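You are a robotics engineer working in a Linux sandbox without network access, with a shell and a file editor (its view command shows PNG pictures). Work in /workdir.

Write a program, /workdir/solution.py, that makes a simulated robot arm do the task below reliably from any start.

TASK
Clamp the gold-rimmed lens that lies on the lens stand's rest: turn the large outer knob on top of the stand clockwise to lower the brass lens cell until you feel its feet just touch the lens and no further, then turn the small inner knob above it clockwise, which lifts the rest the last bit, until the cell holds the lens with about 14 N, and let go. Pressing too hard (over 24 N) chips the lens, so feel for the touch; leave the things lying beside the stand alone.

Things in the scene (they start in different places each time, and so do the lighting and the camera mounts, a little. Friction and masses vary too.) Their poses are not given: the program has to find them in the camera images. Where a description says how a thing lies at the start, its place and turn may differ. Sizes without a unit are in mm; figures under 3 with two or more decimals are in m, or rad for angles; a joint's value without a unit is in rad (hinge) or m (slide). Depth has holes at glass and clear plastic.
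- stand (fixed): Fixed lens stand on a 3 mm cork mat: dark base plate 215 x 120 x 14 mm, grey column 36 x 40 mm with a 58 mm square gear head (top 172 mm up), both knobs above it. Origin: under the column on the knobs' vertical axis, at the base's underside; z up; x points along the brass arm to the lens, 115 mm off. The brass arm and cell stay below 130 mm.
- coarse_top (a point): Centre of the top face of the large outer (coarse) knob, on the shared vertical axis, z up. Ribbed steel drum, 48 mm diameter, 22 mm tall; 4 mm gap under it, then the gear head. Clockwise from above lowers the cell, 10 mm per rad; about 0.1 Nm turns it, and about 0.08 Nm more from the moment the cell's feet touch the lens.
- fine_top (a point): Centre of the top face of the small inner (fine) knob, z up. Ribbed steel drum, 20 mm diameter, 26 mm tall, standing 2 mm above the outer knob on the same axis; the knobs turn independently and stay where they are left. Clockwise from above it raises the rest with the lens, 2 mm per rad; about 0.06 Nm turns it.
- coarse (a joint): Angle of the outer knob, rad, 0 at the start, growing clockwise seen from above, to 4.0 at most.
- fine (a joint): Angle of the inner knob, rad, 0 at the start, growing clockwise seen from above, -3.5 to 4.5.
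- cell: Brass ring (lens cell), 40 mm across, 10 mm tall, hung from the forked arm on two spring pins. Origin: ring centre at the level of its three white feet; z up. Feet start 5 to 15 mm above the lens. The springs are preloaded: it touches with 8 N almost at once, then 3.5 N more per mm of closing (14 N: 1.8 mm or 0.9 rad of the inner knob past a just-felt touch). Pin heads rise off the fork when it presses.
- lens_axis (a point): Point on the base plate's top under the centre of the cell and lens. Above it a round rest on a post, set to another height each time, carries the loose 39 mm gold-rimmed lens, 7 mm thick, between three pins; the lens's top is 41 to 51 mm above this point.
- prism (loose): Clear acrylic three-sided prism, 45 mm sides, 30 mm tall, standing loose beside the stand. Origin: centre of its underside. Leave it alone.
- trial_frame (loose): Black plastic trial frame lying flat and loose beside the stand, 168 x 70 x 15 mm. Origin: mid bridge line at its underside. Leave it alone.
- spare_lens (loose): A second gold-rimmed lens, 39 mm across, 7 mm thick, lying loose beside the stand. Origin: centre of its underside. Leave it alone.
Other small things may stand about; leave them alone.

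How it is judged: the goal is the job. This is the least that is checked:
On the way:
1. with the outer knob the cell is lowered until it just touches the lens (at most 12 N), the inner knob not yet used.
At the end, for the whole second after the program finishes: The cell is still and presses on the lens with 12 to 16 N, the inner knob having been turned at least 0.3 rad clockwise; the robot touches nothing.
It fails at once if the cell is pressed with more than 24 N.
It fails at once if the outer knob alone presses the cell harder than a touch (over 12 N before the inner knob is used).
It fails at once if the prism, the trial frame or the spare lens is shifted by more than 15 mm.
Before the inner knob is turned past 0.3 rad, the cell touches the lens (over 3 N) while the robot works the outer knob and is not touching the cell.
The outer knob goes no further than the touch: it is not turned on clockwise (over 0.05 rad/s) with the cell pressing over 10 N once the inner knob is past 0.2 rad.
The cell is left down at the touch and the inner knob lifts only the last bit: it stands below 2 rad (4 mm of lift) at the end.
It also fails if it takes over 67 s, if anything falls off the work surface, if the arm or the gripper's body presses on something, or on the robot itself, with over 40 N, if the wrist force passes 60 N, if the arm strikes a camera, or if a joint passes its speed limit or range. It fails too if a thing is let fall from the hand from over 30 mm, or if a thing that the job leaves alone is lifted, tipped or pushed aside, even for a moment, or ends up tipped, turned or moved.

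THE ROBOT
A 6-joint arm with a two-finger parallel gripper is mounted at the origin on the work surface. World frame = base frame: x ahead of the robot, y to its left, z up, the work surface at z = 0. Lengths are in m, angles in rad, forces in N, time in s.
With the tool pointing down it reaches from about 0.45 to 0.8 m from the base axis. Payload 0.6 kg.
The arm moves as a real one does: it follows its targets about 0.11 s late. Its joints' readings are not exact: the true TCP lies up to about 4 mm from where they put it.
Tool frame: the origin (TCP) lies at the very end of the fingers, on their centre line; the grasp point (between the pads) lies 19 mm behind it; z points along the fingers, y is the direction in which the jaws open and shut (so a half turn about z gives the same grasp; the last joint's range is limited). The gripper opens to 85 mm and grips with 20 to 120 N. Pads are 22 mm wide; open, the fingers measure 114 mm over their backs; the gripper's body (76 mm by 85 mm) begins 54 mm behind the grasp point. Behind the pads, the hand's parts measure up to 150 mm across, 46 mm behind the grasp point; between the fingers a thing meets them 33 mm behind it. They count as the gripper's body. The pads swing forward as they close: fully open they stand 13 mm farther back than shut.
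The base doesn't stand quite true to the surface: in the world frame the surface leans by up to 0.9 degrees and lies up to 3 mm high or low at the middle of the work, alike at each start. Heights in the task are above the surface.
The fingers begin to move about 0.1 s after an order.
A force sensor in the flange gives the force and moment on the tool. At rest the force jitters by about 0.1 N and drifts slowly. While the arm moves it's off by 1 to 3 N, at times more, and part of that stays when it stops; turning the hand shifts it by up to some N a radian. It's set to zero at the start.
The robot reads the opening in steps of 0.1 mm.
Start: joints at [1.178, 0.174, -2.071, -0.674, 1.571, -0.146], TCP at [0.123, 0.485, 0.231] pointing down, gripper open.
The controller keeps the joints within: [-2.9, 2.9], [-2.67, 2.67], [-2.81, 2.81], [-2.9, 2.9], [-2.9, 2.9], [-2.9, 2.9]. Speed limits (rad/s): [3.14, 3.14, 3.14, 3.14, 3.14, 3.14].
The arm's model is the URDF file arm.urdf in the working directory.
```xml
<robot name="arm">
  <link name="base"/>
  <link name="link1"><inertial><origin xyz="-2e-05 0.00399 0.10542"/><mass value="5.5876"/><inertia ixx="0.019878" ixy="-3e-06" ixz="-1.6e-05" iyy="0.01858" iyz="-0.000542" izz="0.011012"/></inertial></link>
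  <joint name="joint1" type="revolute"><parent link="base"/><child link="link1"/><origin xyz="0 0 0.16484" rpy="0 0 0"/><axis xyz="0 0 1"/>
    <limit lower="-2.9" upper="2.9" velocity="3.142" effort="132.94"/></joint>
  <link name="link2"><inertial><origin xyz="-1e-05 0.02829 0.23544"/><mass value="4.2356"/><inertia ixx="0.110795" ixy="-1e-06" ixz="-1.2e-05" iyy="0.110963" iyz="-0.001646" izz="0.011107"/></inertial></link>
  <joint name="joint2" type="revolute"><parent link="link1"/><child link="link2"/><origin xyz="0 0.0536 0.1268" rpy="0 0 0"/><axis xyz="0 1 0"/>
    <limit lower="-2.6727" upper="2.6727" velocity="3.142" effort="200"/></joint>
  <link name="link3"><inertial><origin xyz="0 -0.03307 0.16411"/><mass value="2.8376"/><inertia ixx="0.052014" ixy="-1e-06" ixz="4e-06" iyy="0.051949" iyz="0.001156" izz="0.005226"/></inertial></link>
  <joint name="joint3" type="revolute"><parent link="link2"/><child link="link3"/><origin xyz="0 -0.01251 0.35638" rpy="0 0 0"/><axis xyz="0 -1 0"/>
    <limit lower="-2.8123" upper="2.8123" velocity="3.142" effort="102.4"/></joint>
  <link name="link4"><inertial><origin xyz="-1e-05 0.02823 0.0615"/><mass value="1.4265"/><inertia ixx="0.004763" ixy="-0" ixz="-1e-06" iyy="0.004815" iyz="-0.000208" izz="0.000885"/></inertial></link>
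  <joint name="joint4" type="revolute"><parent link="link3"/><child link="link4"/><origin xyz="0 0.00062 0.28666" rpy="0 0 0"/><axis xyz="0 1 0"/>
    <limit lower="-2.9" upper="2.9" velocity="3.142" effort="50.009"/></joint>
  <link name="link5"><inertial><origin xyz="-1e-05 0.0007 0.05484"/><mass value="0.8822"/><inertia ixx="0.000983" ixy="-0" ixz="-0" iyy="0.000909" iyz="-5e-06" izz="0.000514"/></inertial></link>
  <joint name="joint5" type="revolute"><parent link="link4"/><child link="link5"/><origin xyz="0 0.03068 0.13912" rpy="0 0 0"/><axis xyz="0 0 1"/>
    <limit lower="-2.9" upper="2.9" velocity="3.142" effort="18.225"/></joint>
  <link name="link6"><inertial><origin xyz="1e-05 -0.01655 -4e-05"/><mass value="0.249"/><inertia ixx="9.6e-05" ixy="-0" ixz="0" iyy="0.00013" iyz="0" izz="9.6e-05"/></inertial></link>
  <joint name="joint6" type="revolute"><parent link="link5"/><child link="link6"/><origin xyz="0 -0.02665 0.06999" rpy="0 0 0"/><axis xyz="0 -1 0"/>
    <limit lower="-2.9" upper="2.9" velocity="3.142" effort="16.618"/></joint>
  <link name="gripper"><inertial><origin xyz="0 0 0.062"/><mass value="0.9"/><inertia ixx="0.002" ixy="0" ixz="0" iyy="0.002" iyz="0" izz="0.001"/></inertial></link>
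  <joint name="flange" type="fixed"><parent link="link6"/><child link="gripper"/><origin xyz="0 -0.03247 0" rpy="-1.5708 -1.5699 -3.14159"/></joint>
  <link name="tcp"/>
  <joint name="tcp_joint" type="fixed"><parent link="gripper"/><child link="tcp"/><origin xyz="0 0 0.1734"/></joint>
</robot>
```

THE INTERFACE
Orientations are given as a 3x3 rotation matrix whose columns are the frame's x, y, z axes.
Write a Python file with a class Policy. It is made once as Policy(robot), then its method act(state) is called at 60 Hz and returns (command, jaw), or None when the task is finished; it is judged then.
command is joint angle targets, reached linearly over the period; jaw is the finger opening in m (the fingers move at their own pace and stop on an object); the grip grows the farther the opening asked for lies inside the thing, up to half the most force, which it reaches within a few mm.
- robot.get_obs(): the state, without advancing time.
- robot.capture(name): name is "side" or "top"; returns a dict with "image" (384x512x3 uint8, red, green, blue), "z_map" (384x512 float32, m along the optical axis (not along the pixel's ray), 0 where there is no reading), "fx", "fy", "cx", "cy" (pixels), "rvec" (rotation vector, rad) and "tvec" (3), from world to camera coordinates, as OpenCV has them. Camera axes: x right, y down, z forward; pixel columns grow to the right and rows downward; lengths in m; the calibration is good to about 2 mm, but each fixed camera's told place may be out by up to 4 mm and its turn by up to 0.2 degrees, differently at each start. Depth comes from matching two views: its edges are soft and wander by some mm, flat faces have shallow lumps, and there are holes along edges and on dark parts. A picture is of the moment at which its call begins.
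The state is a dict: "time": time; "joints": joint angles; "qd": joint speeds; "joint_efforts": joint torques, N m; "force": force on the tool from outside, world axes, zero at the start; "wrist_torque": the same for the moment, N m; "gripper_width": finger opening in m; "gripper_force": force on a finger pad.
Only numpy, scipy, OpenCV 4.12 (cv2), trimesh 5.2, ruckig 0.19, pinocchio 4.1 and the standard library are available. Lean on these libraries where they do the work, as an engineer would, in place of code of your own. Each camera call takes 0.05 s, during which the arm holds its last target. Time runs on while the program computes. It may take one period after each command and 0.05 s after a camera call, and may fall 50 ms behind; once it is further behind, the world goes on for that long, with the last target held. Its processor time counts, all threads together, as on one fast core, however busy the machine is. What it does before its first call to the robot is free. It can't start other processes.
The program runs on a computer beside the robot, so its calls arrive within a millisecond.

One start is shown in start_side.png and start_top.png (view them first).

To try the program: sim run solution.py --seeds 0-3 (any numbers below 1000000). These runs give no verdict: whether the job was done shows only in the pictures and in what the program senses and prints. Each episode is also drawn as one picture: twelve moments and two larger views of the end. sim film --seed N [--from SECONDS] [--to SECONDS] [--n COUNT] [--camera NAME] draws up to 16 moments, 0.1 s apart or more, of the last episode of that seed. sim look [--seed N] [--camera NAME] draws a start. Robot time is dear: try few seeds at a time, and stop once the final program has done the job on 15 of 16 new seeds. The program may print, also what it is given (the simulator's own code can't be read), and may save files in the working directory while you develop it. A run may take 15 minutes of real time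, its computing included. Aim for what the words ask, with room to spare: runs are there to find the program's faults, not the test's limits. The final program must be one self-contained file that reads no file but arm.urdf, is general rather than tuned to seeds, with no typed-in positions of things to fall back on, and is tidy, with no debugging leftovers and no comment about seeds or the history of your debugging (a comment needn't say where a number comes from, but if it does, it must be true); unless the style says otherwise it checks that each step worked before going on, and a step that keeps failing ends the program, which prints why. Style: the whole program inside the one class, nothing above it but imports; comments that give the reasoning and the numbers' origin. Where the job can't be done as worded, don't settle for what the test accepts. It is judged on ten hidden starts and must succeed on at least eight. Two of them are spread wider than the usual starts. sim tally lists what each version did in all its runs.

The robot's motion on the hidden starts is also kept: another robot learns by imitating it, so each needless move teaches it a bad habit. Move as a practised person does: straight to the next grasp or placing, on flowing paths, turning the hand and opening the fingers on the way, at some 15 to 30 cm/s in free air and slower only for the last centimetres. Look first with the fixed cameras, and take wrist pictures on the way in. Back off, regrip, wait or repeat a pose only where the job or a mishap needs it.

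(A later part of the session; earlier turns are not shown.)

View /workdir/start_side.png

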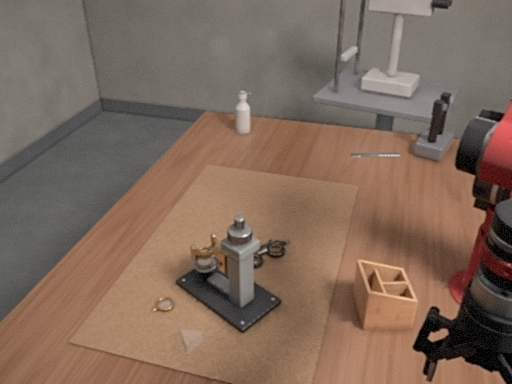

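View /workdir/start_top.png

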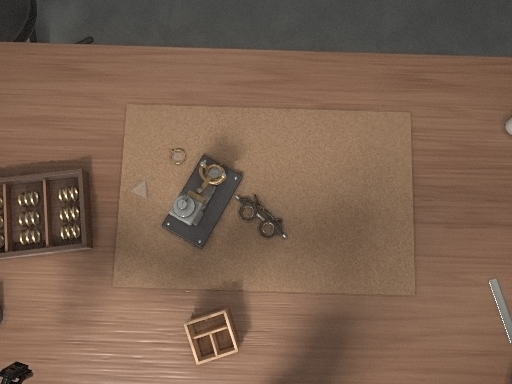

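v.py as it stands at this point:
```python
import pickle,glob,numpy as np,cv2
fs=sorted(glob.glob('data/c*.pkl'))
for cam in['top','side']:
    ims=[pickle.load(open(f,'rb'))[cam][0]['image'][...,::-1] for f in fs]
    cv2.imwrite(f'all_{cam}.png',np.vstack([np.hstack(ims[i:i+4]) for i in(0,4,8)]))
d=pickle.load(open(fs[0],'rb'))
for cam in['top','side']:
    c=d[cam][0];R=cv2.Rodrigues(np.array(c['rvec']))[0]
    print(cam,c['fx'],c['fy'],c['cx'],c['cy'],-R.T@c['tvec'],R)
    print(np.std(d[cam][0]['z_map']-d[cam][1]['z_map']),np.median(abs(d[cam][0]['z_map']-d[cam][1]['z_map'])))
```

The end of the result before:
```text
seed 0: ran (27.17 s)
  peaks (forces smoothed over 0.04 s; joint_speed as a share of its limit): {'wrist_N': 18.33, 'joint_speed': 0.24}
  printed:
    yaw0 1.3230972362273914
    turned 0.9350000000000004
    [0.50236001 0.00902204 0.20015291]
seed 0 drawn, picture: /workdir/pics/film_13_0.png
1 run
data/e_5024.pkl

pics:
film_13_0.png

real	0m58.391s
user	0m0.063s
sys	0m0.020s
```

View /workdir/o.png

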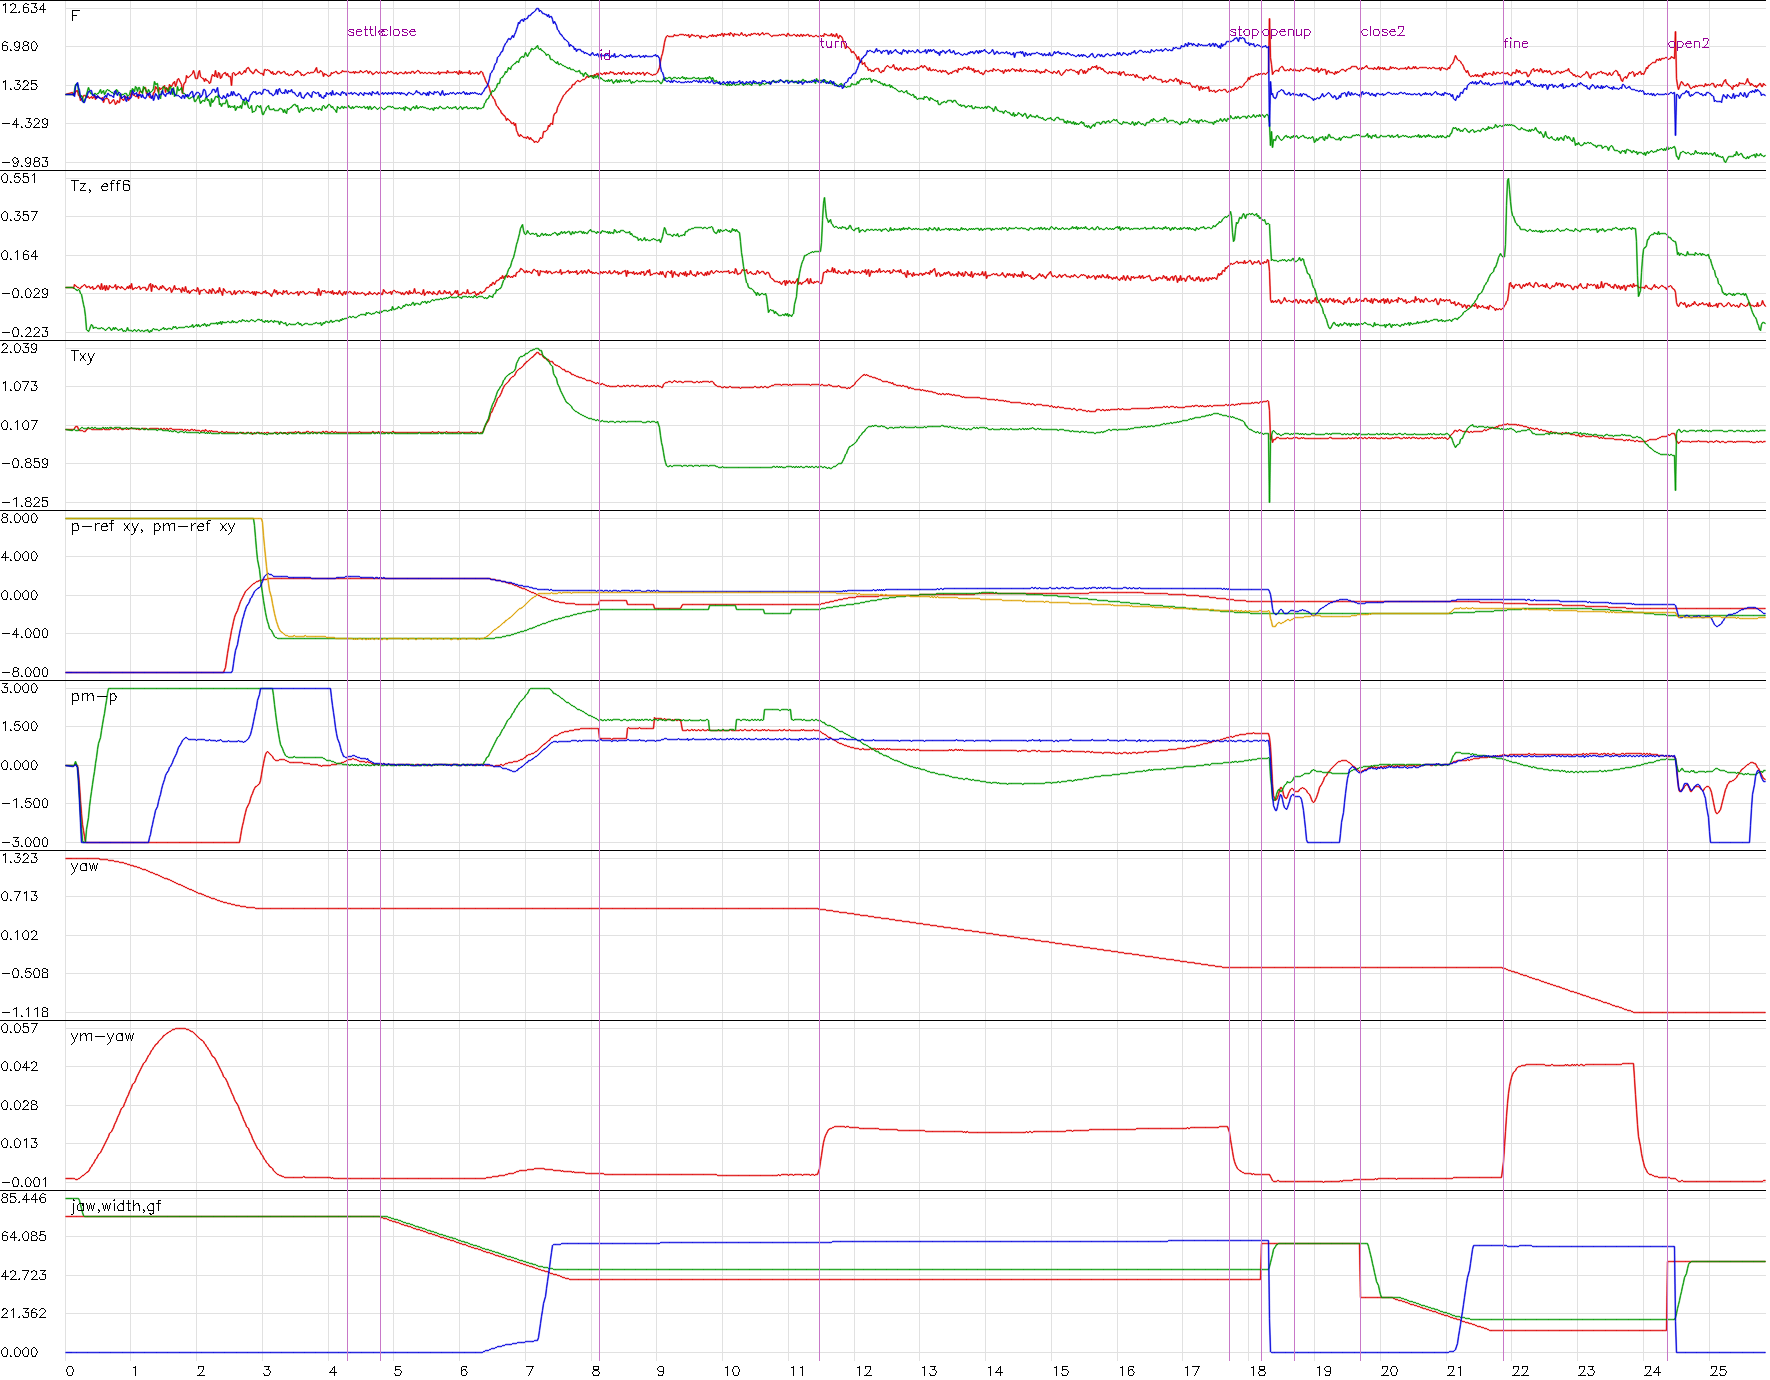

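```bash
cd /workdir; python3 plot.py data/e_5024.pkl 15.5 25; python3 - <<'E'
import pickle,numpy as np
np.set_printoptions(precision=4,suppress=True,linewidth=200)
L=pickle.load(open('data/e_5024.pkl','rb'))
for l in L:
    if 17.1<l['time']<18.0: print('%.3f %.4f %.4f %.3f %.3f %.3f'%(l['time'],l['yaw'],l['ym'],l['wrist_torque'][2],l['joint_efforts'][5],l['qd'][5]))
for t in (.3,4.7,6.2,19.5,20.9,25.7):
    S=[l for l in L if abs(l['time']-t)<.15]
    print(t,np.mean([l['force'] for l in S],0),np.mean([l['wrist_torque'] for l in S],0),S[0]['joints'])
print([ (round(l['time'],2),l['gripper_width'],round(l['gripper_force'],1)) for l in L if 6.2<l['time']<7.6][::4])
print([ (round(l['time'],2),l['gripper_width'],round(l['gripper_force'],1)) for l in L if 20.9<l['time']<21.6][::4])
E
```

View /workdir/o.png

View /workdir/pics/film_13_0.png

```text
17.117 -0.3334 -0.3143 0.047 0.298 0.147
17.133 -0.3359 -0.3168 0.042 0.294 0.149
17.150 -0.3384 -0.3192 0.051 0.294 0.148
17.167 -0.3409 -0.3218 0.035 0.294 0.151
17.183 -0.3434 -0.3242 0.035 0.289 0.147
17.200 -0.3459 -0.3267 0.053 0.300 0.150
17.217 -0.3484 -0.3292 0.042 0.295 0.148
17.233 -0.3509 -0.3317 0.054 0.292 0.149
17.250 -0.3534 -0.3342 0.045 0.297 0.147
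17.267 -0.3559 -0.3367 0.032 0.303 0.150
17.283 -0.3584 -0.3392 0.046 0.302 0.148
17.300 -0.3609 -0.3417 0.047 0.300 0.149
17.317 -0.3634 -0.3442 0.030 0.305 0.148
17.333 -0.3659 -0.3466 0.040 0.297 0.148
17.350 -0.3684 -0.3491 0.052 0.299 0.148
17.367 -0.3709 -0.3516 0.037 0.304 0.150
17.383 -0.3734 -0.3541 0.037 0.301 0.149
17.400 -0.3759 -0.3567 0.049 0.301 0.149
17.417 -0.3784 -0.3591 0.046 0.298 0.147
17.433 -0.3809 -0.3615 0.041 0.299 0.149
17.450 -0.3834 -0.3640 0.049 0.301 0.148
17.467 -0.3859 -0.3665 0.045 0.312 0.149
17.483 -0.3884 -0.3690 0.053 0.305 0.147
17.500 -0.3909 -0.3714 0.046 0.309 0.147
17.517 -0.3934 -0.3739 0.041 0.319 0.144
17.533 -0.3959 -0.3764 0.069 0.324 0.146
17.550 -0.3984 -0.3789 0.062 0.333 0.145
17.567 -0.4009 -0.3813 0.070 0.327 0.145
17.583 -0.4034 -0.3838 0.067 0.333 0.148
17.600 -0.4059 -0.3863 0.088 0.344 0.145
17.617 -0.4084 -0.3887 0.085 0.346 0.147
17.633 -0.4109 -0.3912 0.083 0.352 0.145
17.650 -0.4134 -0.3936 0.100 0.357 0.146
17.667 -0.4159 -0.3961 0.095 0.353 0.146
17.683 -0.4184 -0.3986 0.105 0.359 0.145
17.700 -0.4184 -0.4010 0.112 0.368 0.147
17.717 -0.4184 -0.4034 0.120 0.381 0.148
17.733 -0.4184 -0.4060 0.123 0.355 0.144
17.750 -0.4184 -0.4083 0.118 0.278 0.132
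17.767 -0.4184 -0.4103 0.121 0.234 0.105
17.783 -0.4184 -0.4118 0.119 0.240 0.081
17.800 -0.4184 -0.4130 0.124 0.290 0.059
17.817 -0.4184 -0.4138 0.131 0.326 0.044
17.833 -0.4184 -0.4146 0.129 0.325 0.036
17.850 -0.4184 -0.4150 0.122 0.333 0.027
17.867 -0.4184 -0.4155 0.128 0.354 0.024
17.883 -0.4184 -0.4158 0.125 0.348 0.016
17.900 -0.4184 -0.4160 0.128 0.361 0.013
17.917 -0.4184 -0.4162 0.122 0.370 0.007
17.933 -0.4184 -0.4163 0.136 0.363 0.005
17.950 -0.4184 -0.4164 0.123 0.349 0.003
17.967 -0.4184 -0.4165 0.128 0.365 0.004
17.983 -0.4184 -0.4165 0.125 0.366 0.001
0.3 [-0.3555  0.0451 -0.0351] [-0.0081  0.0176  0.0036] [ 1.1776  0.1735 -2.0821 -0.6727  1.5709 -0.1462]
4.7 [ 3.1897 -2.0416  0.0704] [-0.0759 -0.1021 -0.0289] [-0.1266  0.2833 -2.1409 -0.854   1.5708 -0.6441]
6.2 [ 3.137  -2.0468  0.0863] [-0.0753 -0.1043 -0.0268] [-0.1266  0.2837 -2.141  -0.854   1.5708 -0.6441]
19.5 [ 3.6711 -6.3451 -0.0936] [-0.2229 -0.1205 -0.0683] [-0.1225  0.2308 -2.1186 -0.7794  1.5707  0.2959]
20.9 [ 3.7757 -6.2505  0.0258] [-0.2203 -0.1255 -0.0662] [-0.1219  0.2187 -2.109  -0.7569  1.5708  0.2956]
25.7 [ 1.428  -9.1056  0.1876] [-0.3173 -0.0403 -0.0859] [-0.1228  0.1325 -2.0324 -0.5957  1.5702  0.9956]
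[(6.22, 0.059287, 0.0), (6.28, 0.058479, 0.0), (6.35, 0.057671, 0.0), (6.42, 0.056863000000000004, 0.7), (6.48, 0.056156000000000005, 1.7), (6.55, 0.055348, 2.4), (6.62, 0.05454, 3.2), (6.68, 0.053732, 3.8), (6.75, 0.053025, 4.2), (6.82, 0.052217, 4.5), (6.88, 0.051409, 5.1), (6.95, 0.050601, 5.4), (7.02, 0.049793000000000004, 5.6), (7.08, 0.048985, 5.9), (7.15, 0.048278, 6.2), (7.22, 0.04747, 12.0), (7.28, 0.046965, 27.1), (7.35, 0.04646, 43.0), (7.42, 0.046056, 59.2), (7.48, 0.045955, 59.8), (7.55, 0.045955, 59.9)]
[(20.92, 0.022725000000000002, 0.0), (20.98, 0.021917, 0.0), (21.05, 0.021109, 0.1), (21.12, 0.020301, 0.5), (21.18, 0.019594, 8.3), (21.25, 0.019089000000000002, 22.7), (21.32, 0.018685, 37.7), (21.38, 0.01818, 53.2), (21.45, 0.017978, 59.1), (21.52, 0.017978, 59.0), (21.58, 0.017978, 59.0)]
```

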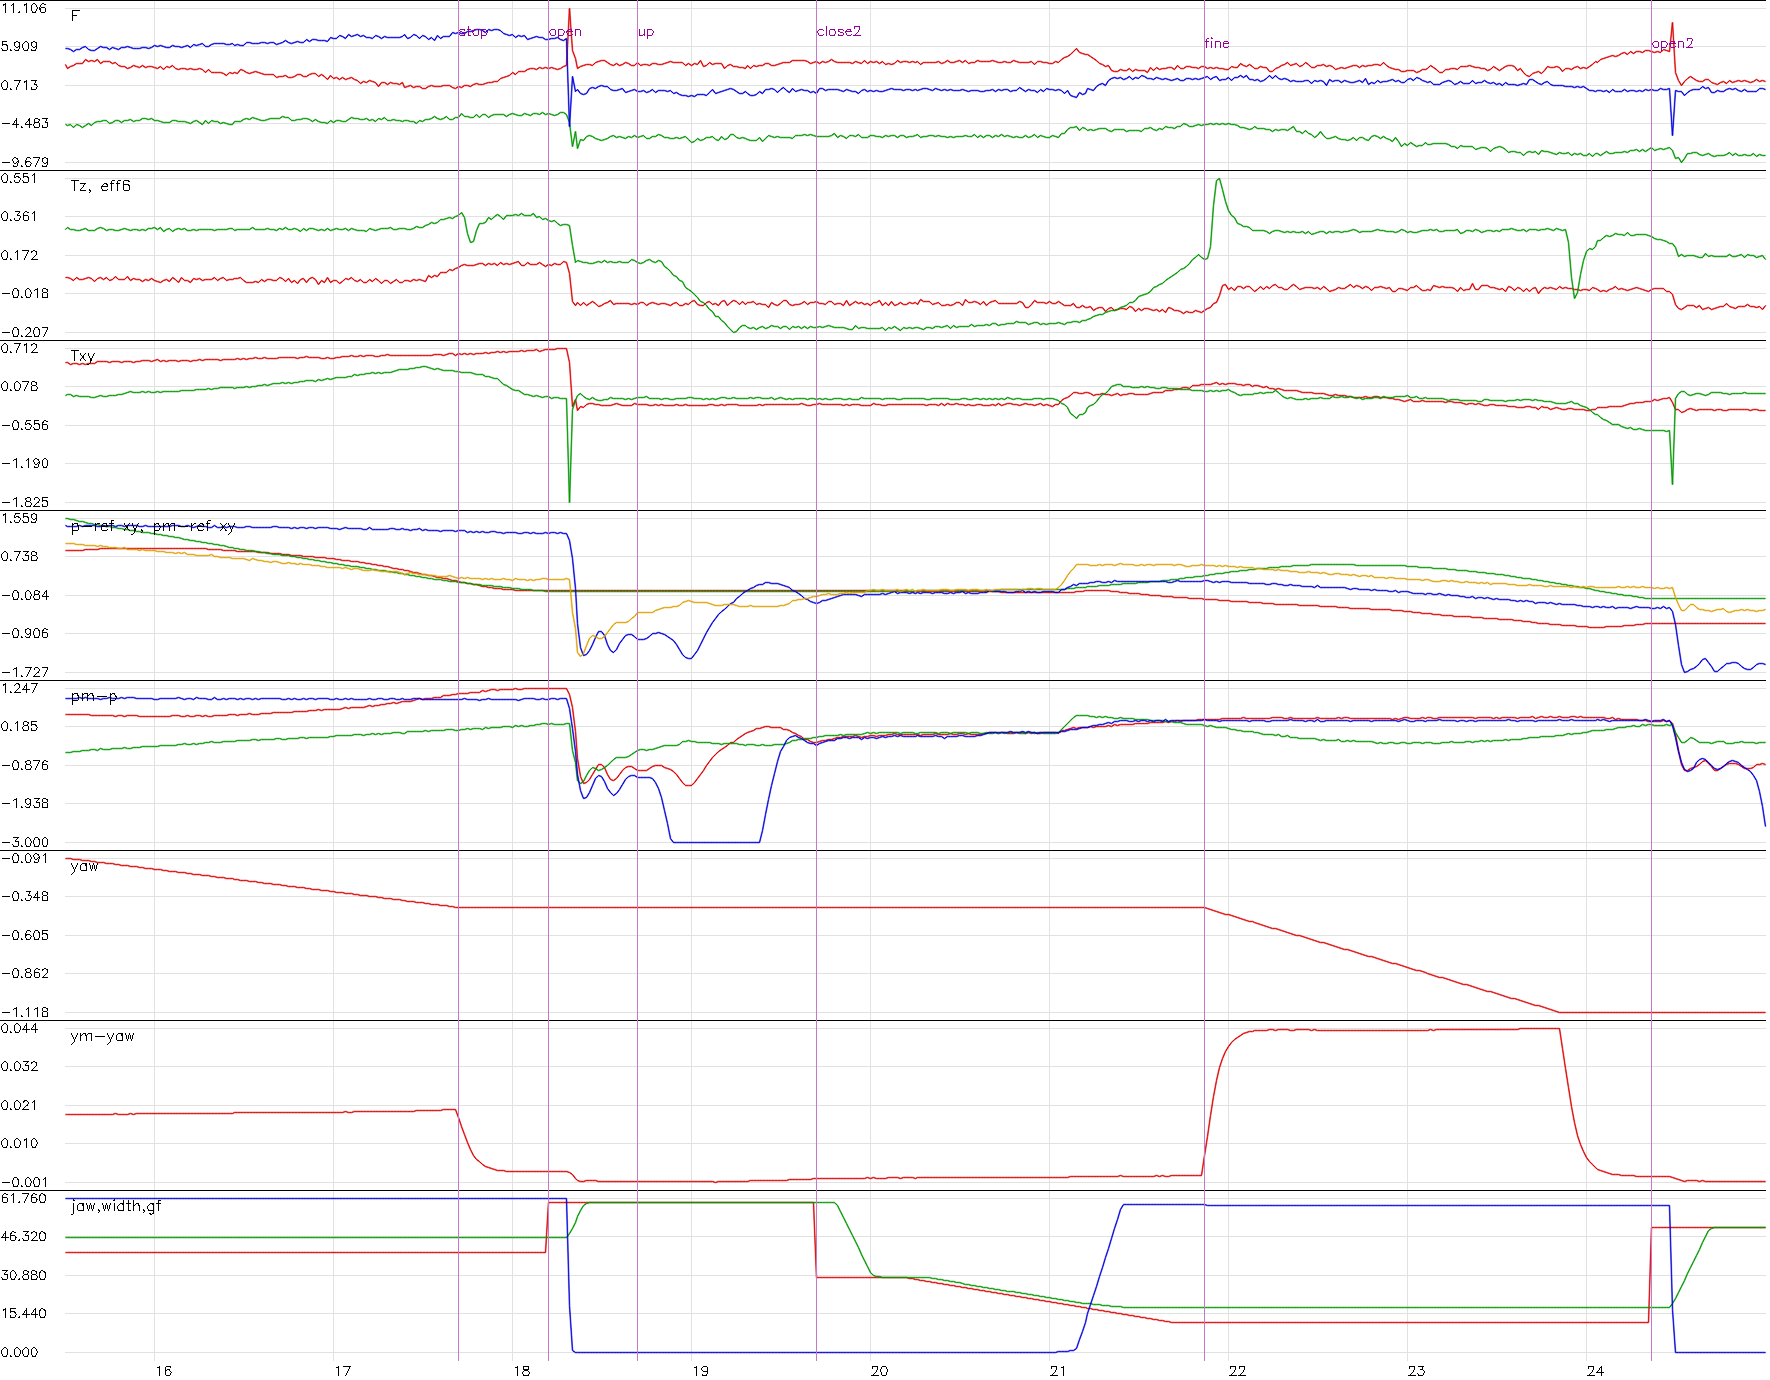

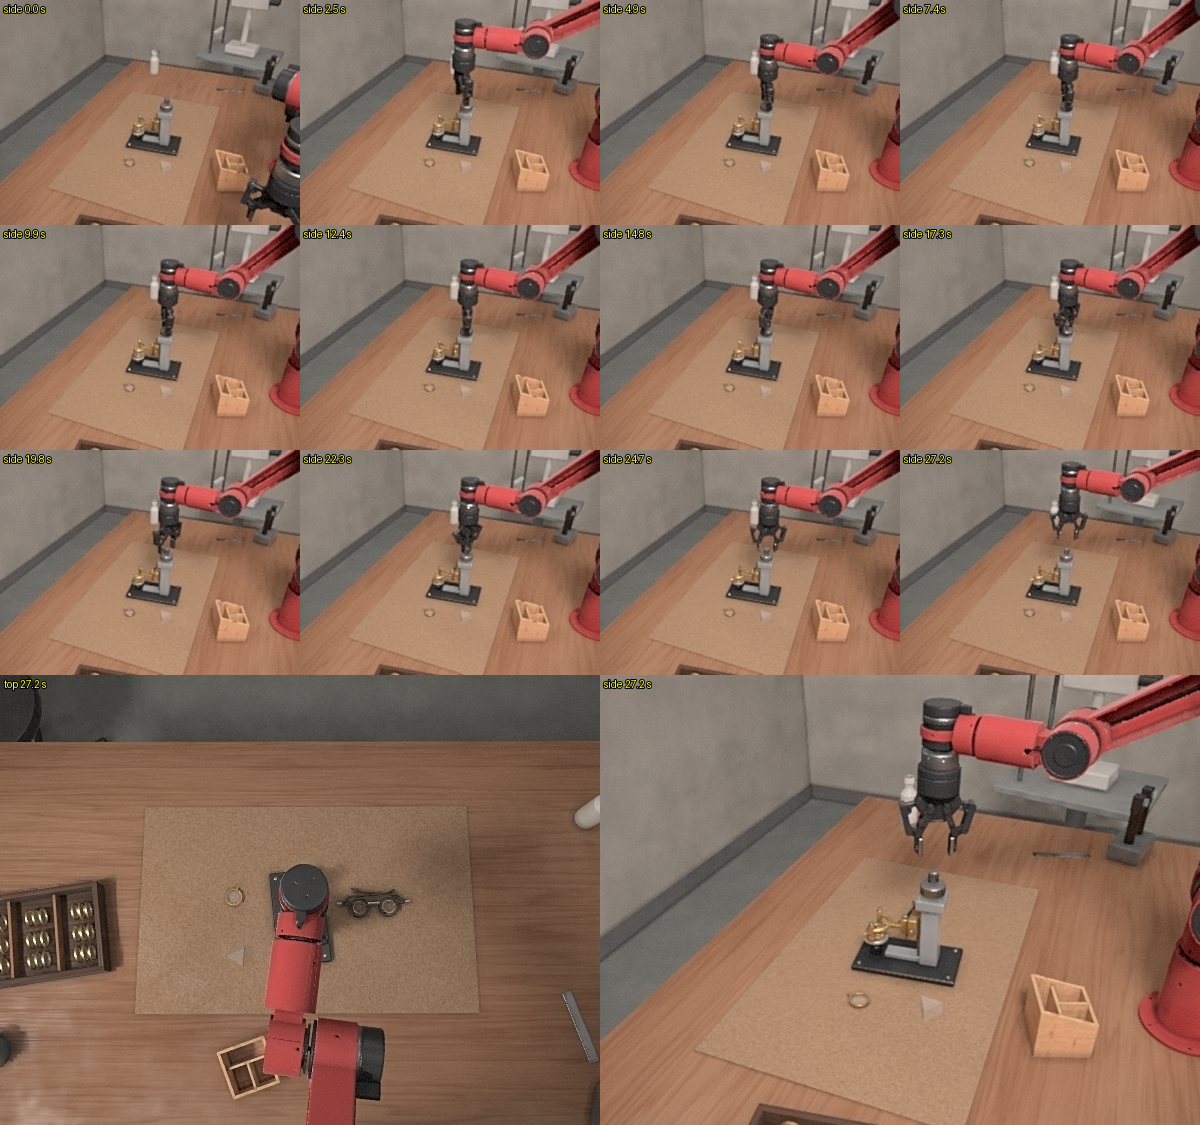

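```bash
cd /workdir; cat > solution.py <<'E'
import cv2
import numpy as np
import pinocchio as pin
from ruckig import InputParameter, Ruckig, Trajectory
from scipy import ndimage
from scipy.interpolate import BPoly
from scipy.optimize import least_squares


class Policy:
    """Clamps the lens: outer knob down to the touch, inner knob up to 14 N.

    The cameras place the knobs to within some mm. The hand comes down on their
    axis, yields sideways while it grips and turns, and feels the touch as a
    rise in torque. The clamping force then follows from the known spring rate.
    Each step is a generator that sets the targets and yields once per period.
    """

    DT = 1 / 60

    # The stand, from the task's description. Heights are from the outer knob's
    # top face, which itself is mat 3 + gear head 172 + gap 4 + drum 22 mm up.
    KNOB_HEIGHT = 0.201
    OUTER_DIAMETER = 0.048
    INNER_DIAMETER = 0.020
    INNER_TOP = 0.028
    OUTER_FEED = 0.010      # m of closing per rad
    INNER_FEED = 0.002
    PRELOAD = 8.0           # N
    SPRING_RATE = 3500.0    # N/m
    CLAMP_FORCE = 14.0      # N

    # TCP heights. On the outer knob the tips stay 11 mm or more off the gear
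    # head and the palm 9 mm off the inner knob. On the inner knob the pads
    # cover 15 mm of it and stay 13 mm off the outer one.
    OUTER_GRIP_Z = -0.015
    INNER_GRIP_Z = 0.013
    APPROACH_OPENING = 0.074    # 13 mm a side, for camera and joint errors together
    SQUEEZE = 0.006             # asked inside a knob; gives the full 60 N grip
    LEVER = 0.17                # from the force sensor down to the pads' contact

    # Feeling for the touch. The arm runs on for 0.11 s after a stop, 0.025 rad
    # at this speed, while 12 N lies 0.11 rad past the touch.
    FEEL_SPEED = 0.22
    TOUCH_RISE = 0.04       # Nm, half the step the touch makes
    RAMP_REST = 0.02        # rad of hand turn from that half to the full step (measured)
    MAX_SEARCH = 2.0        # rad; the widest gap, 15 mm, takes 1.5

    def __init__(self, robot):
        self.robot = robot
        self.model = pin.buildModelFromUrdf("arm.urdf")
        self.data = self.model.createData()
        self.tcp = self.model.getFrameId("tcp")
        self.state = None
        self.wrenches = []          # force and moment readings, one per period
        self.tare = np.zeros(6)
        # Targets: joints, TCP position, turn about the vertical (anticlockwise
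        # from above), lean off the vertical (rotation vector) and opening.
        self.q = self.pos = self.yaw = self.lean = self.jaw = None
        self.script = self._run()

    def act(self, state):
        self.state = state
        self.wrenches.append(np.r_[state["force"], state["wrist_torque"]])
        try:
            next(self.script)
        except StopIteration:
            return None
        self.q = self._solve_ik()
        return self.q, self.jaw

    # ---- The job ----

    def _run(self):
        self.q = np.array(self.state["joints"], dtype=float)
        self.pos, self.yaw = self._hand_pose()
        self.lean = pin.log3(self._fk(self.q).rotation @ self._pointing_down(self.yaw).T)
        self.jaw = self.state["gripper_width"]
        knob = None
        try:
            knob = self._locate_knobs()
            yield from self._reach_outer_knob(knob)
            yield from self._grip(self.OUTER_DIAMETER, "outer")
            force, knob[:2] = yield from self._turn_to_touch(knob)
            yield from self._release(self.OUTER_DIAMETER)
            yield from self._move_to_inner_knob(knob)
            yield from self._grip(self.INNER_DIAMETER, "inner")
            turn = (self.CLAMP_FORCE - force) / (self.SPRING_RATE * self.INNER_FEED)
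            yield from self._turn_inner_knob(turn)
            yield from self._release(self.INNER_DIAMETER)
            print(f"Clamped: touch at about {force:.1f} N, inner knob turned {turn:.2f} rad.")
        except RuntimeError as why:
            print(f"Stopped: {why}.")
            self.jaw = self.APPROACH_OPENING
            yield from self._wait(0.4)
        if knob is not None:
            clear = max(self.pos[2], knob[2] + self.INNER_TOP + 0.03)
            yield from self._move_straight(np.r_[self.pos[:2], clear], 0.15)
            yield from self._wait(0.15)

    def _reach_outer_knob(self, knob):
        """One sweep round the base that ends by dropping over the knobs."""
        goal = knob + [0, 0, self.OUTER_GRIP_Z]
        start, end = (np.array([np.arctan2(p[1], p[0]), np.hypot(p[0], p[1]), p[2]])
                      for p in (self.pos, goal))
        # A Bezier curve in (bearing, radius, height). Three control points on
        # the axis make the end vertical before the tips reach the inner knob.
        high = knob[2] + 0.10
        above = np.r_[end[:2], high]
        controls = [start, np.r_[0.6 * start[:2] + 0.4 * end[:2], high], above, above, above, end]
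        bearing, radius, z = BPoly(np.array(controls)[:, None], [0, 1])(np.linspace(0, 1, 1500)).T
        path = np.c_[radius * np.cos(bearing), radius * np.sin(bearing), z]
        along = np.r_[0, np.cumsum(np.linalg.norm(np.diff(path, axis=0), axis=1))]
        length = along[-1]

        # The last joint is wound back to -1.2 rad on the way, so that both
        # clockwise turns (2.4 rad together) follow without unwinding.
        yaw, lean, jaw = self.yaw, self.lean, self.jaw
        swing = end[0] - start[0] + self.q[5] + 1.2
        legs = [(length - 0.07, 0.28, 0.16), (length - 0.025, 0.16, 0.06), (length, 0.06, 0.0)]
        for s in self._profile(legs, 0.6):
            done = min(s / (length - 0.06), 1.0)
            done = done * done * (3 - 2 * done)
            self.pos = np.array([np.interp(s, along, c) for c in path.T])
            self.yaw = yaw + swing * done
            self.lean = lean * (1 - done)
            self.jaw = jaw + (self.APPROACH_OPENING - jaw) * done
            yield
            if self._bumped():
                break
        for _ in range(3):
            if not self._bumped():
                return
            if np.linalg.norm(self.pos[:2] - goal[:2]) > 0.01:
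                raise RuntimeError("the hand met something on its way to the stand")
            # A fingertip has landed on a knob; the moment tells which one.
            side = self._felt_force()[:2]
            knob[:2] += 0.007 * side / np.linalg.norm(side)
            goal[:2] = knob[:2]
            yield from self._move_straight(np.r_[goal[:2], self.pos[2] + 0.015], 0.06)
            yield from self._move_straight(goal, 0.04, guarded=True)
        if self._bumped():
            raise RuntimeError("the fingers keep landing on the knobs")

    def _bumped(self):
        # Hand turns do not shift the vertical reading; motion does by some 3 N.
        return self._wrench(2)[2] > 10.0

    def _grip(self, diameter, name):
        """Closes on a knob, letting the finger that meets it first centre the hand."""
        self.tare = np.mean(self.wrenches[-12:], axis=0)
        held = 0
        for _ in range(round(5.0 / self.DT)):
            # 30 mm/s while free, easing to 8 mm/s under 6 N of side load.
            load = np.linalg.norm(self._felt_force()[:2])
            speed = np.interp(load, [2.0, 6.0], [0.030, 0.008])
            if self.state["gripper_force"] > 15.0:
                speed = 0.030
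            self.jaw = max(self.jaw - speed * self.DT, diameter - self.SQUEEZE)
            self._comply()
            yield
            held = held + 1 if self.state["gripper_force"] > 45.0 else 0
            if held >= 6 and (load < 3.0 or held >= 60):
                break
        # The pads give by about 2 mm under the full grip.
        width = self.state["gripper_width"]
        if not held or abs(width - (diameter - 0.002)) > 0.003:
            raise RuntimeError(f"no firm grip on the {name} knob (opening {width * 1e3:.1f} mm)")

    def _turn_to_touch(self, knob):
        """Turns the outer knob until its torque steps up.

        Returns the force then on the lens and the knobs' axis as felt.
        """
        start = self.yaw
        angles, torques, poses = [], [], []
        speed, free, paused = 0.0, None, 0
        while True:
            if start - self.yaw > self.MAX_SEARCH:
                raise RuntimeError("no touch felt over the outer knob's whole travel")
            speed = 0.0 if paused else min(speed + 2.0 * self.DT, self.FEEL_SPEED)
            self.yaw -= speed * self.DT
            self._comply()
            yield
            pos, yaw = self._hand_pose()
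            poses.append([*pos[:2], yaw])
            angles.append(self.state["joints"][5])
            torques.append(self._wrench(1)[5])
            if paused:
                paused += 1
                if paused > 18:
                    if np.mean(torques[-8:]) - free > self.TOUCH_RISE:
                        break
                    paused = 0      # the rise did not last, so it was no touch
            elif start - self.yaw > 0.25:
                # The reading drifts as the hand turns, so the free-running level
                # is that of the last 0.15 rad, short of where a ramp could begin.
                free = np.median(torques[-54:-14])
                paused = int(np.mean(torques[-4:]) - free > self.TOUCH_RISE)

        # The samples still under the half step tell where the ramp crossed it.
        recent = np.array(torques[-50:]) - free
        crossing = angles[-50:][min(np.count_nonzero(recent < self.TOUCH_RISE), 49)]
        past = angles[-1] - crossing - self.RAMP_REST
        force = self.PRELOAD + self.SPRING_RATE * self.OUTER_FEED * past
        return force, self._felt_axis(np.array(poses), knob)

    @staticmethod
    def _felt_axis(poses, knob):
        """The point that stayed midway between the jaws all through the turn."""
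        across = np.c_[-np.sin(poses[:, 2]), np.cos(poses[:, 2])]
        offsets = np.sum(across * (poses[:, :2] - knob[:2]), axis=1)
        # A slight pull to the cameras' estimate steadies the fit after a short turn.
        normal = across.T @ across / len(poses) + 0.002 * np.eye(2)
        return knob[:2] + np.linalg.solve(normal, across.T @ offsets / len(poses))

    def _move_to_inner_knob(self, knob):
        goal = knob + [0, 0, self.INNER_GRIP_Z]
        for _ in self._move_straight(goal, 0.10):
            # The fingers start closing once the tips are above the outer knob.
            if self._hand_pose()[0][2] > knob[2] + 0.004:
                self.jaw = self.INNER_DIAMETER + 0.014
            yield
        self.jaw = self.INNER_DIAMETER + 0.014
        yield from self._wait(0.2)

    def _turn_inner_knob(self, turn):
        start = self.yaw
        for angle in self._profile([(turn, 0.7, 0.0)], 2.5):
            self.yaw = start - angle
            self._comply()
            yield
            # 0.06 Nm turns the knob and the lens's load adds 0.03.
            if self._wrench(6)[5] > 0.3:
                raise RuntimeError("the inner knob is jammed")
            if self.state["gripper_force"] < 30.0:
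                raise RuntimeError("the inner knob slipped out of the grip")
        for _ in range(round(0.2 / self.DT)):
            self._comply()
            yield
        if abs(np.sin(self._hand_pose()[1] - self.yaw)) > 0.03:
            raise RuntimeError("the hand did not complete the inner knob's turn")

    def _release(self, diameter):
        self.jaw = diameter + 0.014
        for _ in range(round(1.5 / self.DT)):
            yield
            if self.state["gripper_width"] > diameter + 0.005:
                return
        raise RuntimeError("the fingers did not open")

    # ---- Seeing ----

    def _locate_knobs(self):
        """Centre of the outer knob's top face."""
        for _ in range(3):
            found = [self._find_knobs(self._cloud(name)) for name in ("top", "side")]
            found = [centre for centre in found if centre is not None]
            if found and np.linalg.norm(found[0] - found[-1]) < 0.025:
                # Each camera errs by some mm in its own way, so they are averaged.
                # The described height is as good (3 mm) and joins that average.
                knob = np.mean(found, axis=0)
                knob[2] = np.mean([centre[2] for centre in found] + [self.KNOB_HEIGHT])
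                return knob
        raise RuntimeError("the cameras do not agree on a stand with two knobs")

    def _cloud(self, name):
        """World points about as high as the knobs and within the arm's reach."""
        shot = self.robot.capture(name)
        v, u = np.nonzero(shot["z_map"] > 0)
        z = shot["z_map"][v, u]
        rays = np.c_[(u - shot["cx"]) / shot["fx"], (v - shot["cy"]) / shot["fy"], np.ones(len(z))]
        rotation = cv2.Rodrigues(np.asarray(shot["rvec"], dtype=float))[0]
        points = (rays * z[:, None] - np.ravel(shot["tvec"])) @ rotation
        reach = np.hypot(points[:, 0], points[:, 1])
        height = points[:, 2] - self.KNOB_HEIGHT
        return points[(reach > 0.25) & (reach < 0.95) & (height > -0.018) & (height < 0.1)]

    def _find_knobs(self, points):
        """Fits the two drums to each separate clump of points; the best fit wins."""
        if not len(points):
            return None
        cells = ((points[:, :2] - points[:, :2].min(axis=0)) / 0.008).astype(int)
        grid = np.zeros(cells.max(axis=0) + 1, dtype=bool)
        grid[tuple(cells.T)] = True
        labels = ndimage.label(grid, np.ones((3, 3)))[0][tuple(cells.T)]
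        best, best_share = None, 0.7
        for label in np.nonzero(np.bincount(labels) >= 80)[0]:
            clump = points[labels == label]
            spread = np.ptp(np.percentile(clump[:, :2], [3, 97], axis=0), axis=0).max()
            if not 0.03 < spread < 0.08:
                continue
            guess = np.r_[np.median(clump[:, :2], axis=0), self.KNOB_HEIGHT]
            fit = least_squares(self._drum_distance, guess, args=(clump,),
                                loss="soft_l1", f_scale=0.002, x_scale=0.001)
            on_drums = np.abs(fit.fun) < 0.004      # twice the depth noise
            on_inner = on_drums & (clump[:, 2] > fit.x[2] + self.INNER_TOP / 2)
            if (on_drums.mean() > best_share and on_inner.sum() >= 15
                    and abs(fit.x[2] - self.KNOB_HEIGHT) < 0.02):
                best, best_share = fit.x, on_drums.mean()
        return best

    def _drum_distance(self, centre, points):
        """Signed distance of points from the two stacked drums."""
        radial = np.linalg.norm(points[:, :2] - centre[:2], axis=1)
        distances = []
        for diameter, top in ((self.OUTER_DIAMETER, 0.0), (self.INNER_DIAMETER, self.INNER_TOP)):
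            out = np.c_[radial - diameter / 2, points[:, 2] - centre[2] - top]
            distances.append(np.linalg.norm(np.maximum(out, 0), axis=1) + np.minimum(out.max(axis=1), 0))
        return np.minimum(*distances)

    # ---- Feeling ----

    def _wrench(self, samples):
        return np.mean(self.wrenches[-samples:], axis=0) - self.tare

    def _felt_force(self):
        """Force on the pads. Its level part is taken from the tilting moments:
        turning the hand shifts those by about 1 N a radian, the force reading by 5."""
        wrench = self._wrench(2)
        return np.array([-wrench[4] / self.LEVER, wrench[3] / self.LEVER, wrench[2]])

    def _comply(self):
        """Drifts with the force on the pads, so the hand does not fight the fixed knob.

        At 0.6 mm/s per N the loop stays damped despite the arm's lag."""
        velocity = 0.0006 * self._felt_force()
        self.pos = self.pos + np.clip(velocity, -0.008, 0.008) * self.DT

    # ---- Moving ----

    def _wait(self, seconds):
        for _ in range(round(seconds / self.DT)):
            yield

    def _move_straight(self, goal, speed, guarded=False):
        start = self.pos
        length = np.linalg.norm(goal - start)
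        if length < 1e-4:
            return
        for s in self._profile([(length, speed, 0.0)], 0.6):
            self.pos = start + (goal - start) * s / length
            yield
            if guarded and self._bumped():
                return

    def _profile(self, legs, acceleration):
        """Jerk-limited progress from rest, per period, over (end, top speed, end speed) legs."""
        plan = InputParameter(1)
        plan.max_acceleration, plan.max_jerk = [acceleration], [8 * acceleration]
        t = self.DT
        for end, top_speed, end_speed in legs:
            plan.target_position, plan.target_velocity = [end], [end_speed]
            plan.max_velocity = [top_speed]
            leg = Trajectory(1)
            Ruckig(1).calculate(plan, leg)
            while t < leg.duration:
                yield leg.at_time(t)[0][0]
                t += self.DT
            t -= leg.duration
            plan.current_position, plan.current_velocity = [end], [end_speed]
        yield legs[-1][0]

    @staticmethod
    def _pointing_down(yaw):
        return pin.rpy.rpyToMatrix(np.pi, 0.0, yaw)

    def _fk(self, q):
        pin.framesForwardKinematics(self.model, self.data, q)
        return self.data.oMf[self.tcp].copy()

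    def _hand_pose(self):
        """TCP position and yaw as the joints read them."""
        pose = self._fk(np.asarray(self.state["joints"], dtype=float))
        return pose.translation.copy(), np.arctan2(pose.rotation[1, 0], pose.rotation[0, 0])

    def _solve_ik(self):
        """Newton steps from the last command, which is never far off."""
        rotation = pin.exp3(self.lean) @ self._pointing_down(self.yaw)
        q = self.q.copy()
        for _ in range(4):
            pose = self._fk(q)
            error = np.r_[self.pos - pose.translation, pin.log3(rotation @ pose.rotation.T)]
            jacobian = pin.computeFrameJacobian(self.model, self.data, q, self.tcp, pin.LOCAL_WORLD_ALIGNED)
            q += np.linalg.solve(jacobian.T @ jacobian + 1e-6 * np.eye(6), jacobian.T @ error)
        return q
E
cat > devtail.py <<'E'

import pickle
Base=Policy
class Policy(Base):
    CHECK=__CHECK__
    def __init__(s,r):
        s.log=[];s.ph='look';s.info={}
        super().__init__(r)
    def act(s,st):
        out=super().act(st)
        if out is None:
            n='/workdir/data/__TAG___%d.pkl'%round(s.k0[0]*1e4);pickle.dump(s.log,open(n,'wb'));print(n);return None
        pm,ym=s._hand_pose()
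        s.log.append(dict(st,ph=s.ph,p=s.pos.copy(),yaw=s.yaw,jaw=s.jaw,q=s.q,pm=pm,ym=ym,tare=s.tare))
        return out
    def _locate_knobs(s):
        k=super()._locate_knobs();s.k0=k.copy();s.k=k;k+=__OFF__;s.ph='reach';return k
    def _grip(s,d,n): s.ph='grip_'+n; yield from super()._grip(d,n)
    def _turn_to_touch(s,k):
        s.ph='turn';y=s.yaw;r=yield from super()._turn_to_touch(k);print('turned %.3f'%(y-s.yaw),'axis shift',np.round((r[1]-s.k0[:2])*1e3,1),'knob',s.k0.round(4));return r
    def _release(s,d): s.ph='rel%d'%(d*1e3); yield from super()._release(d); s.ph='move'
    def _turn_inner_knob(s,t): s.ph='fine'; yield from super()._turn_inner_knob(t)
    def _run(s):
        yield from super()._run()
        print('job time %.1f'%s.state['time'])
        if not s.CHECK: return
        s.ph='chk';s.jaw=.07
        yield from s._wait(1.2)
        yield from s._move_straight(s.k+[0,0,s.OUTER_GRIP_Z],.08)
        yield from s._wait(.3)
        yield from Base._grip(s,.048,'outer')
        s.ph='ccw'
        for i in range(150): s.yaw+=.2/60;s._comply();yield
        s.ph='cw'
        for i in range(140): s.yaw-=.2/60;s._comply();yield
        s.ph='end'
        yield from Base._release(s,.048)
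        yield from s._move_straight(s.k+[0,0,.042],.1)
        s.jaw=0.0
        yield from s._wait(.8)
        s.tare=np.mean(s.wrenches[-10:],0)
        while s._wrench(2)[2]<3 and s.pos[2]>s.k[2]+.012: s.pos=s.pos-[0,0,.008/60];yield
        print('true top minus estimate, mm: %.1f'%((s._hand_pose()[0][2]-s.k[2]-.028)*1e3))
E
cat > mk.sh <<'E'
#!/bin/bash
# mk.sh tag check offset
(cat solution.py; sed "s/__TAG__/$1/;s/__CHECK__/$2/;s/__OFF__/${3:-0}/" devtail.py) > dev.py
E
chmod +x mk.sh
cat > t.py <<'E'
import pickle,glob,numpy as np,time
from solution import Policy
np.set_printoptions(precision=4,suppress=True)
class R:
    def capture(s,n): return s.d[n][0]
for f in sorted(glob.glob('data/c*.pkl')):
    r=R();r.d=pickle.load(open(f,'rb'));p=Policy(r);t=time.process_time()
    a=[p._find_knobs(p._cloud(n)) for n in('top','side')];print(a,'%.2f'%(time.process_time()-t))
st=r.d['st'];P=[];Q=[]
for i in range(260):
    q,j=p.act(st);P.append(p.pos);Q.append(q)
P=np.array(P);k=p._locate_knobs();v=np.linalg.norm(np.diff(P,axis=0),axis=1)*60
for i in range(0,230,6):print(i,P[i],'lat %.1f z %.1f v %.3f'%(np.linalg.norm(P[i,:2]-k[:2])*1e3,(P[i,2]-k[2])*1e3,v[i]),Q[i][5])
E
python3 t.py
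```

```text
[array([ 0.4854, -0.1062,  0.2028]), array([ 0.4833, -0.1011,  0.2041])] 0.83
[array([0.5752, 0.1651, 0.2017]), array([0.5788, 0.1556, 0.1979])] 0.47
[array([ 0.5949, -0.083 ,  0.1979]), array([ 0.5966, -0.078 ,  0.1983])] 0.51
[array([0.5024, 0.0112, 0.2035]), array([0.5022, 0.0076, 0.1964])] 0.49
[array([ 0.5582, -0.0199,  0.1974]), array([ 0.5638, -0.0189,  0.1939])] 0.62
[array([0.4391, 0.0998, 0.1999]), array([0.4396, 0.0964, 0.1985])] 0.45
[array([0.5264, 0.098 , 0.1985]), array([0.529 , 0.1015, 0.2038])] 0.49
[array([ 0.4351, -0.0678,  0.1974]), array([ 0.4398, -0.0646,  0.1994])] 0.61
[array([0.4269, 0.1314, 0.2032]), array([0.4242, 0.1304, 0.2039])] 0.46
[array([ 0.5948, -0.0833,  0.2001]), array([ 0.594 , -0.0819,  0.1897])] 0.49
[array([ 0.5488, -0.0425,  0.1992]), array([ 0.5496, -0.0386,  0.1962])] 0.59
[array([ 0.4904, -0.0738,  0.2023]), array([ 0.4988, -0.0721,  0.2015])] 0.50
0 [0.1207 0.4801 0.2262] lat 667.6 z 24.6 v 0.002 -0.14617817868043878
6 [0.1219 0.4798 0.2266] lat 666.7 z 25.0 v 0.038 -0.14863285621730302
12 [0.1277 0.4783 0.2281] lat 662.2 z 26.5 v 0.097 -0.1606557409032426
18 [0.1392 0.4752 0.231 ] lat 653.3 z 29.4 v 0.157 -0.18379256236680608
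24 [0.1562 0.47   0.2351] lat 639.8 z 33.5 v 0.217 -0.217240189331103
30 [0.1785 0.4622 0.2402] lat 621.5 z 38.6 v 0.269 -0.25969858596837814
36 [0.2036 0.4519 0.2456] lat 600.1 z 44.0 v 0.280 -0.30595940733508376
42 [0.2285 0.44   0.2506] lat 577.9 z 49.0 v 0.280 -0.3504031712061926
48 [0.2527 0.4268 0.2552] lat 555.2 z 53.6 v 0.280 -0.3926707826062278
54 [0.2762 0.4122 0.2594] lat 532.0 z 57.9 v 0.280 -0.4329896990448087
60 [0.2989 0.3963 0.2634] lat 508.4 z 61.8 v 0.280 -0.4715917716459706
66 [0.3207 0.3791 0.2671] lat 484.3 z 65.5 v 0.280 -0.508711632533514
72 [0.3415 0.3607 0.2705] lat 459.9 z 68.9 v 0.280 -0.5445858731652521
78 [0.3613 0.3412 0.2737] lat 435.0 z 72.1 v 0.280 -0.579451847808811
84 [0.38   0.3205 0.2767] lat 409.8 z 75.1 v 0.280 -0.6135475995046816
90 [0.3975 0.2989 0.2794] lat 384.3 z 77.9 v 0.280 -0.647111678353847
96 [0.4138 0.2762 0.282 ] lat 358.4 z 80.4 v 0.280 -0.6803822821578697
102 [0.4288 0.2527 0.2844] lat 332.2 z 82.8 v 0.280 -0.7135977829590028
108 [0.4424 0.2284 0.2866] lat 305.8 z 85.0 v 0.280 -0.7469964367944176
114 [0.4547 0.2033 0.2886] lat 279.1 z 87.0 v 0.280 -0.7808163256827929
120 [0.4655 0.1775 0.2904] lat 252.1 z 88.8 v 0.280 -0.8152954721849888
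126 [0.4749 0.1512 0.292 ] lat 225.0 z 90.4 v 0.280 -0.8506719926708526
132 [0.4829 0.1244 0.2934] lat 197.7 z 91.8 v 0.280 -0.8871839977658341
138 [0.4893 0.0972 0.2946] lat 170.2 z 93.0 v 0.280 -0.9250696619346215
144 [0.4941 0.0696 0.2954] lat 142.5 z 93.8 v 0.280 -0.9645665967573955
150 [0.4974 0.0418 0.2958] lat 114.8 z 94.2 v 0.280 -1.0059096812163817
156 [0.4992 0.0139 0.2955] lat 86.9 z 93.9 v 0.280 -1.0493210857859145
162 [ 0.4994 -0.0141  0.2941] lat 59.0 z 92.5 v 0.280 -1.0949577034766094
168 [ 0.498  -0.0412  0.2899] lat 31.9 z 88.3 v 0.260 -1.1416964997650987
174 [ 0.496  -0.062   0.2792] lat 11.0 z 77.6 v 0.202 -1.178992809631843
180 [ 0.495  -0.0701  0.2632] lat 2.9 z 61.6 v 0.163 -1.1933539458507325
186 [ 0.4947 -0.0722  0.2473] lat 0.8 z 45.7 v 0.160 -1.1970327352947079
192 [ 0.4946 -0.0728  0.2317] lat 0.2 z 30.1 v 0.142 -1.1982065462207119
198 [ 0.4946 -0.0729  0.2196] lat 0.0 z 18.0 v 0.087 -1.1984609889121436
204 [ 0.4946 -0.0729  0.2125] lat 0.0 z 10.9 v 0.060 -1.1985127393455624
210 [ 0.4946 -0.0729  0.2065] lat 0.0 z 4.9 v 0.060 -1.19853044572484
216 [ 0.4946 -0.0729  0.2005] lat 0.0 z -1.1 v 0.060 -1.198536890092914
222 [ 0.4946 -0.0729  0.1945] lat 0.0 z -7.1 v 0.060 -1.1985385094415286
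228 [ 0.4946 -0.0729  0.1889] lat 0.0 z -12.7 v 0.041 -1.1985386787028958
```

```bash
cd /workdir; ./mk.sh a True; time sim run dev.py --seeds 1-4
```

```text
seed 1: ran (26.42 s)
  peaks (forces smoothed over 0.04 s; joint_speed as a share of its limit): {'wrist_N': 18.89, 'joint_speed': 0.22}
  printed:
    turned 0.730 axis shift [-0.7  1.4] knob [0.5765 0.1609 0.1999]
    Clamped: touch at about 8.4 N, inner knob turned 0.81 rad.
    job time 12.9
    true top minus estimate, mm: 1.6
    /workdir/data/a_5765.pkl
seed 2: ran (31.37 s)
  peaks (forces smoothed over 0.04 s; joint_speed as a share of its limit): {'wrist_N': 19.69, 'joint_speed': 0.22}
  printed:
    turned 1.343 axis shift [-7.5  1. ] knob [ 0.5961 -0.0809  0.1987]
    Clamped: touch at about 8.5 N, inner knob turned 0.79 rad.
    job time 17.9
    true top minus estimate, mm: 1.5
    /workdir/data/a_5961.pkl
seed 3: ran (29.6 s)
  peaks (forces smoothed over 0.04 s; joint_speed as a share of its limit): {'wrist_N': 23.95, 'joint_speed': 0.22}
  printed:
    turned 1.035 axis shift [-1.1  3.5] knob [ 0.4848 -0.1035  0.2025]
    Clamped: touch at about 8.5 N, inner knob turned 0.79 rad.
    job time 15.7
    true top minus estimate, mm: -2.1
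    /workdir/data/a_4848.pkl
seed 4: ran (26.95 s)
  peaks (forces smoothed over 0.04 s; joint_speed as a share of its limit): {'wrist_N': 19.96, 'joint_speed': 0.22}
  printed:
    turned 0.719 axis shift [0.4 3.9] knob [ 0.5606 -0.0195  0.1974]
    Clamped: touch at about 8.4 N, inner knob turned 0.81 rad.
    job time 13.7
    true top minus estimate, mm: 3.3
    /workdir/data/a_5606.pkl
seed 1 drawn, picture: /workdir/pics/film_17_1.png
seed 2 drawn, picture: /workdir/pics/film_17_2.png
seed 3 drawn, picture: /workdir/pics/film_17_3.png
seed 4 drawn, picture: /workdir/pics/film_17_4.png
4 run

real	1m10.737s
user	0m0.050s
sys	0m0.027s
```

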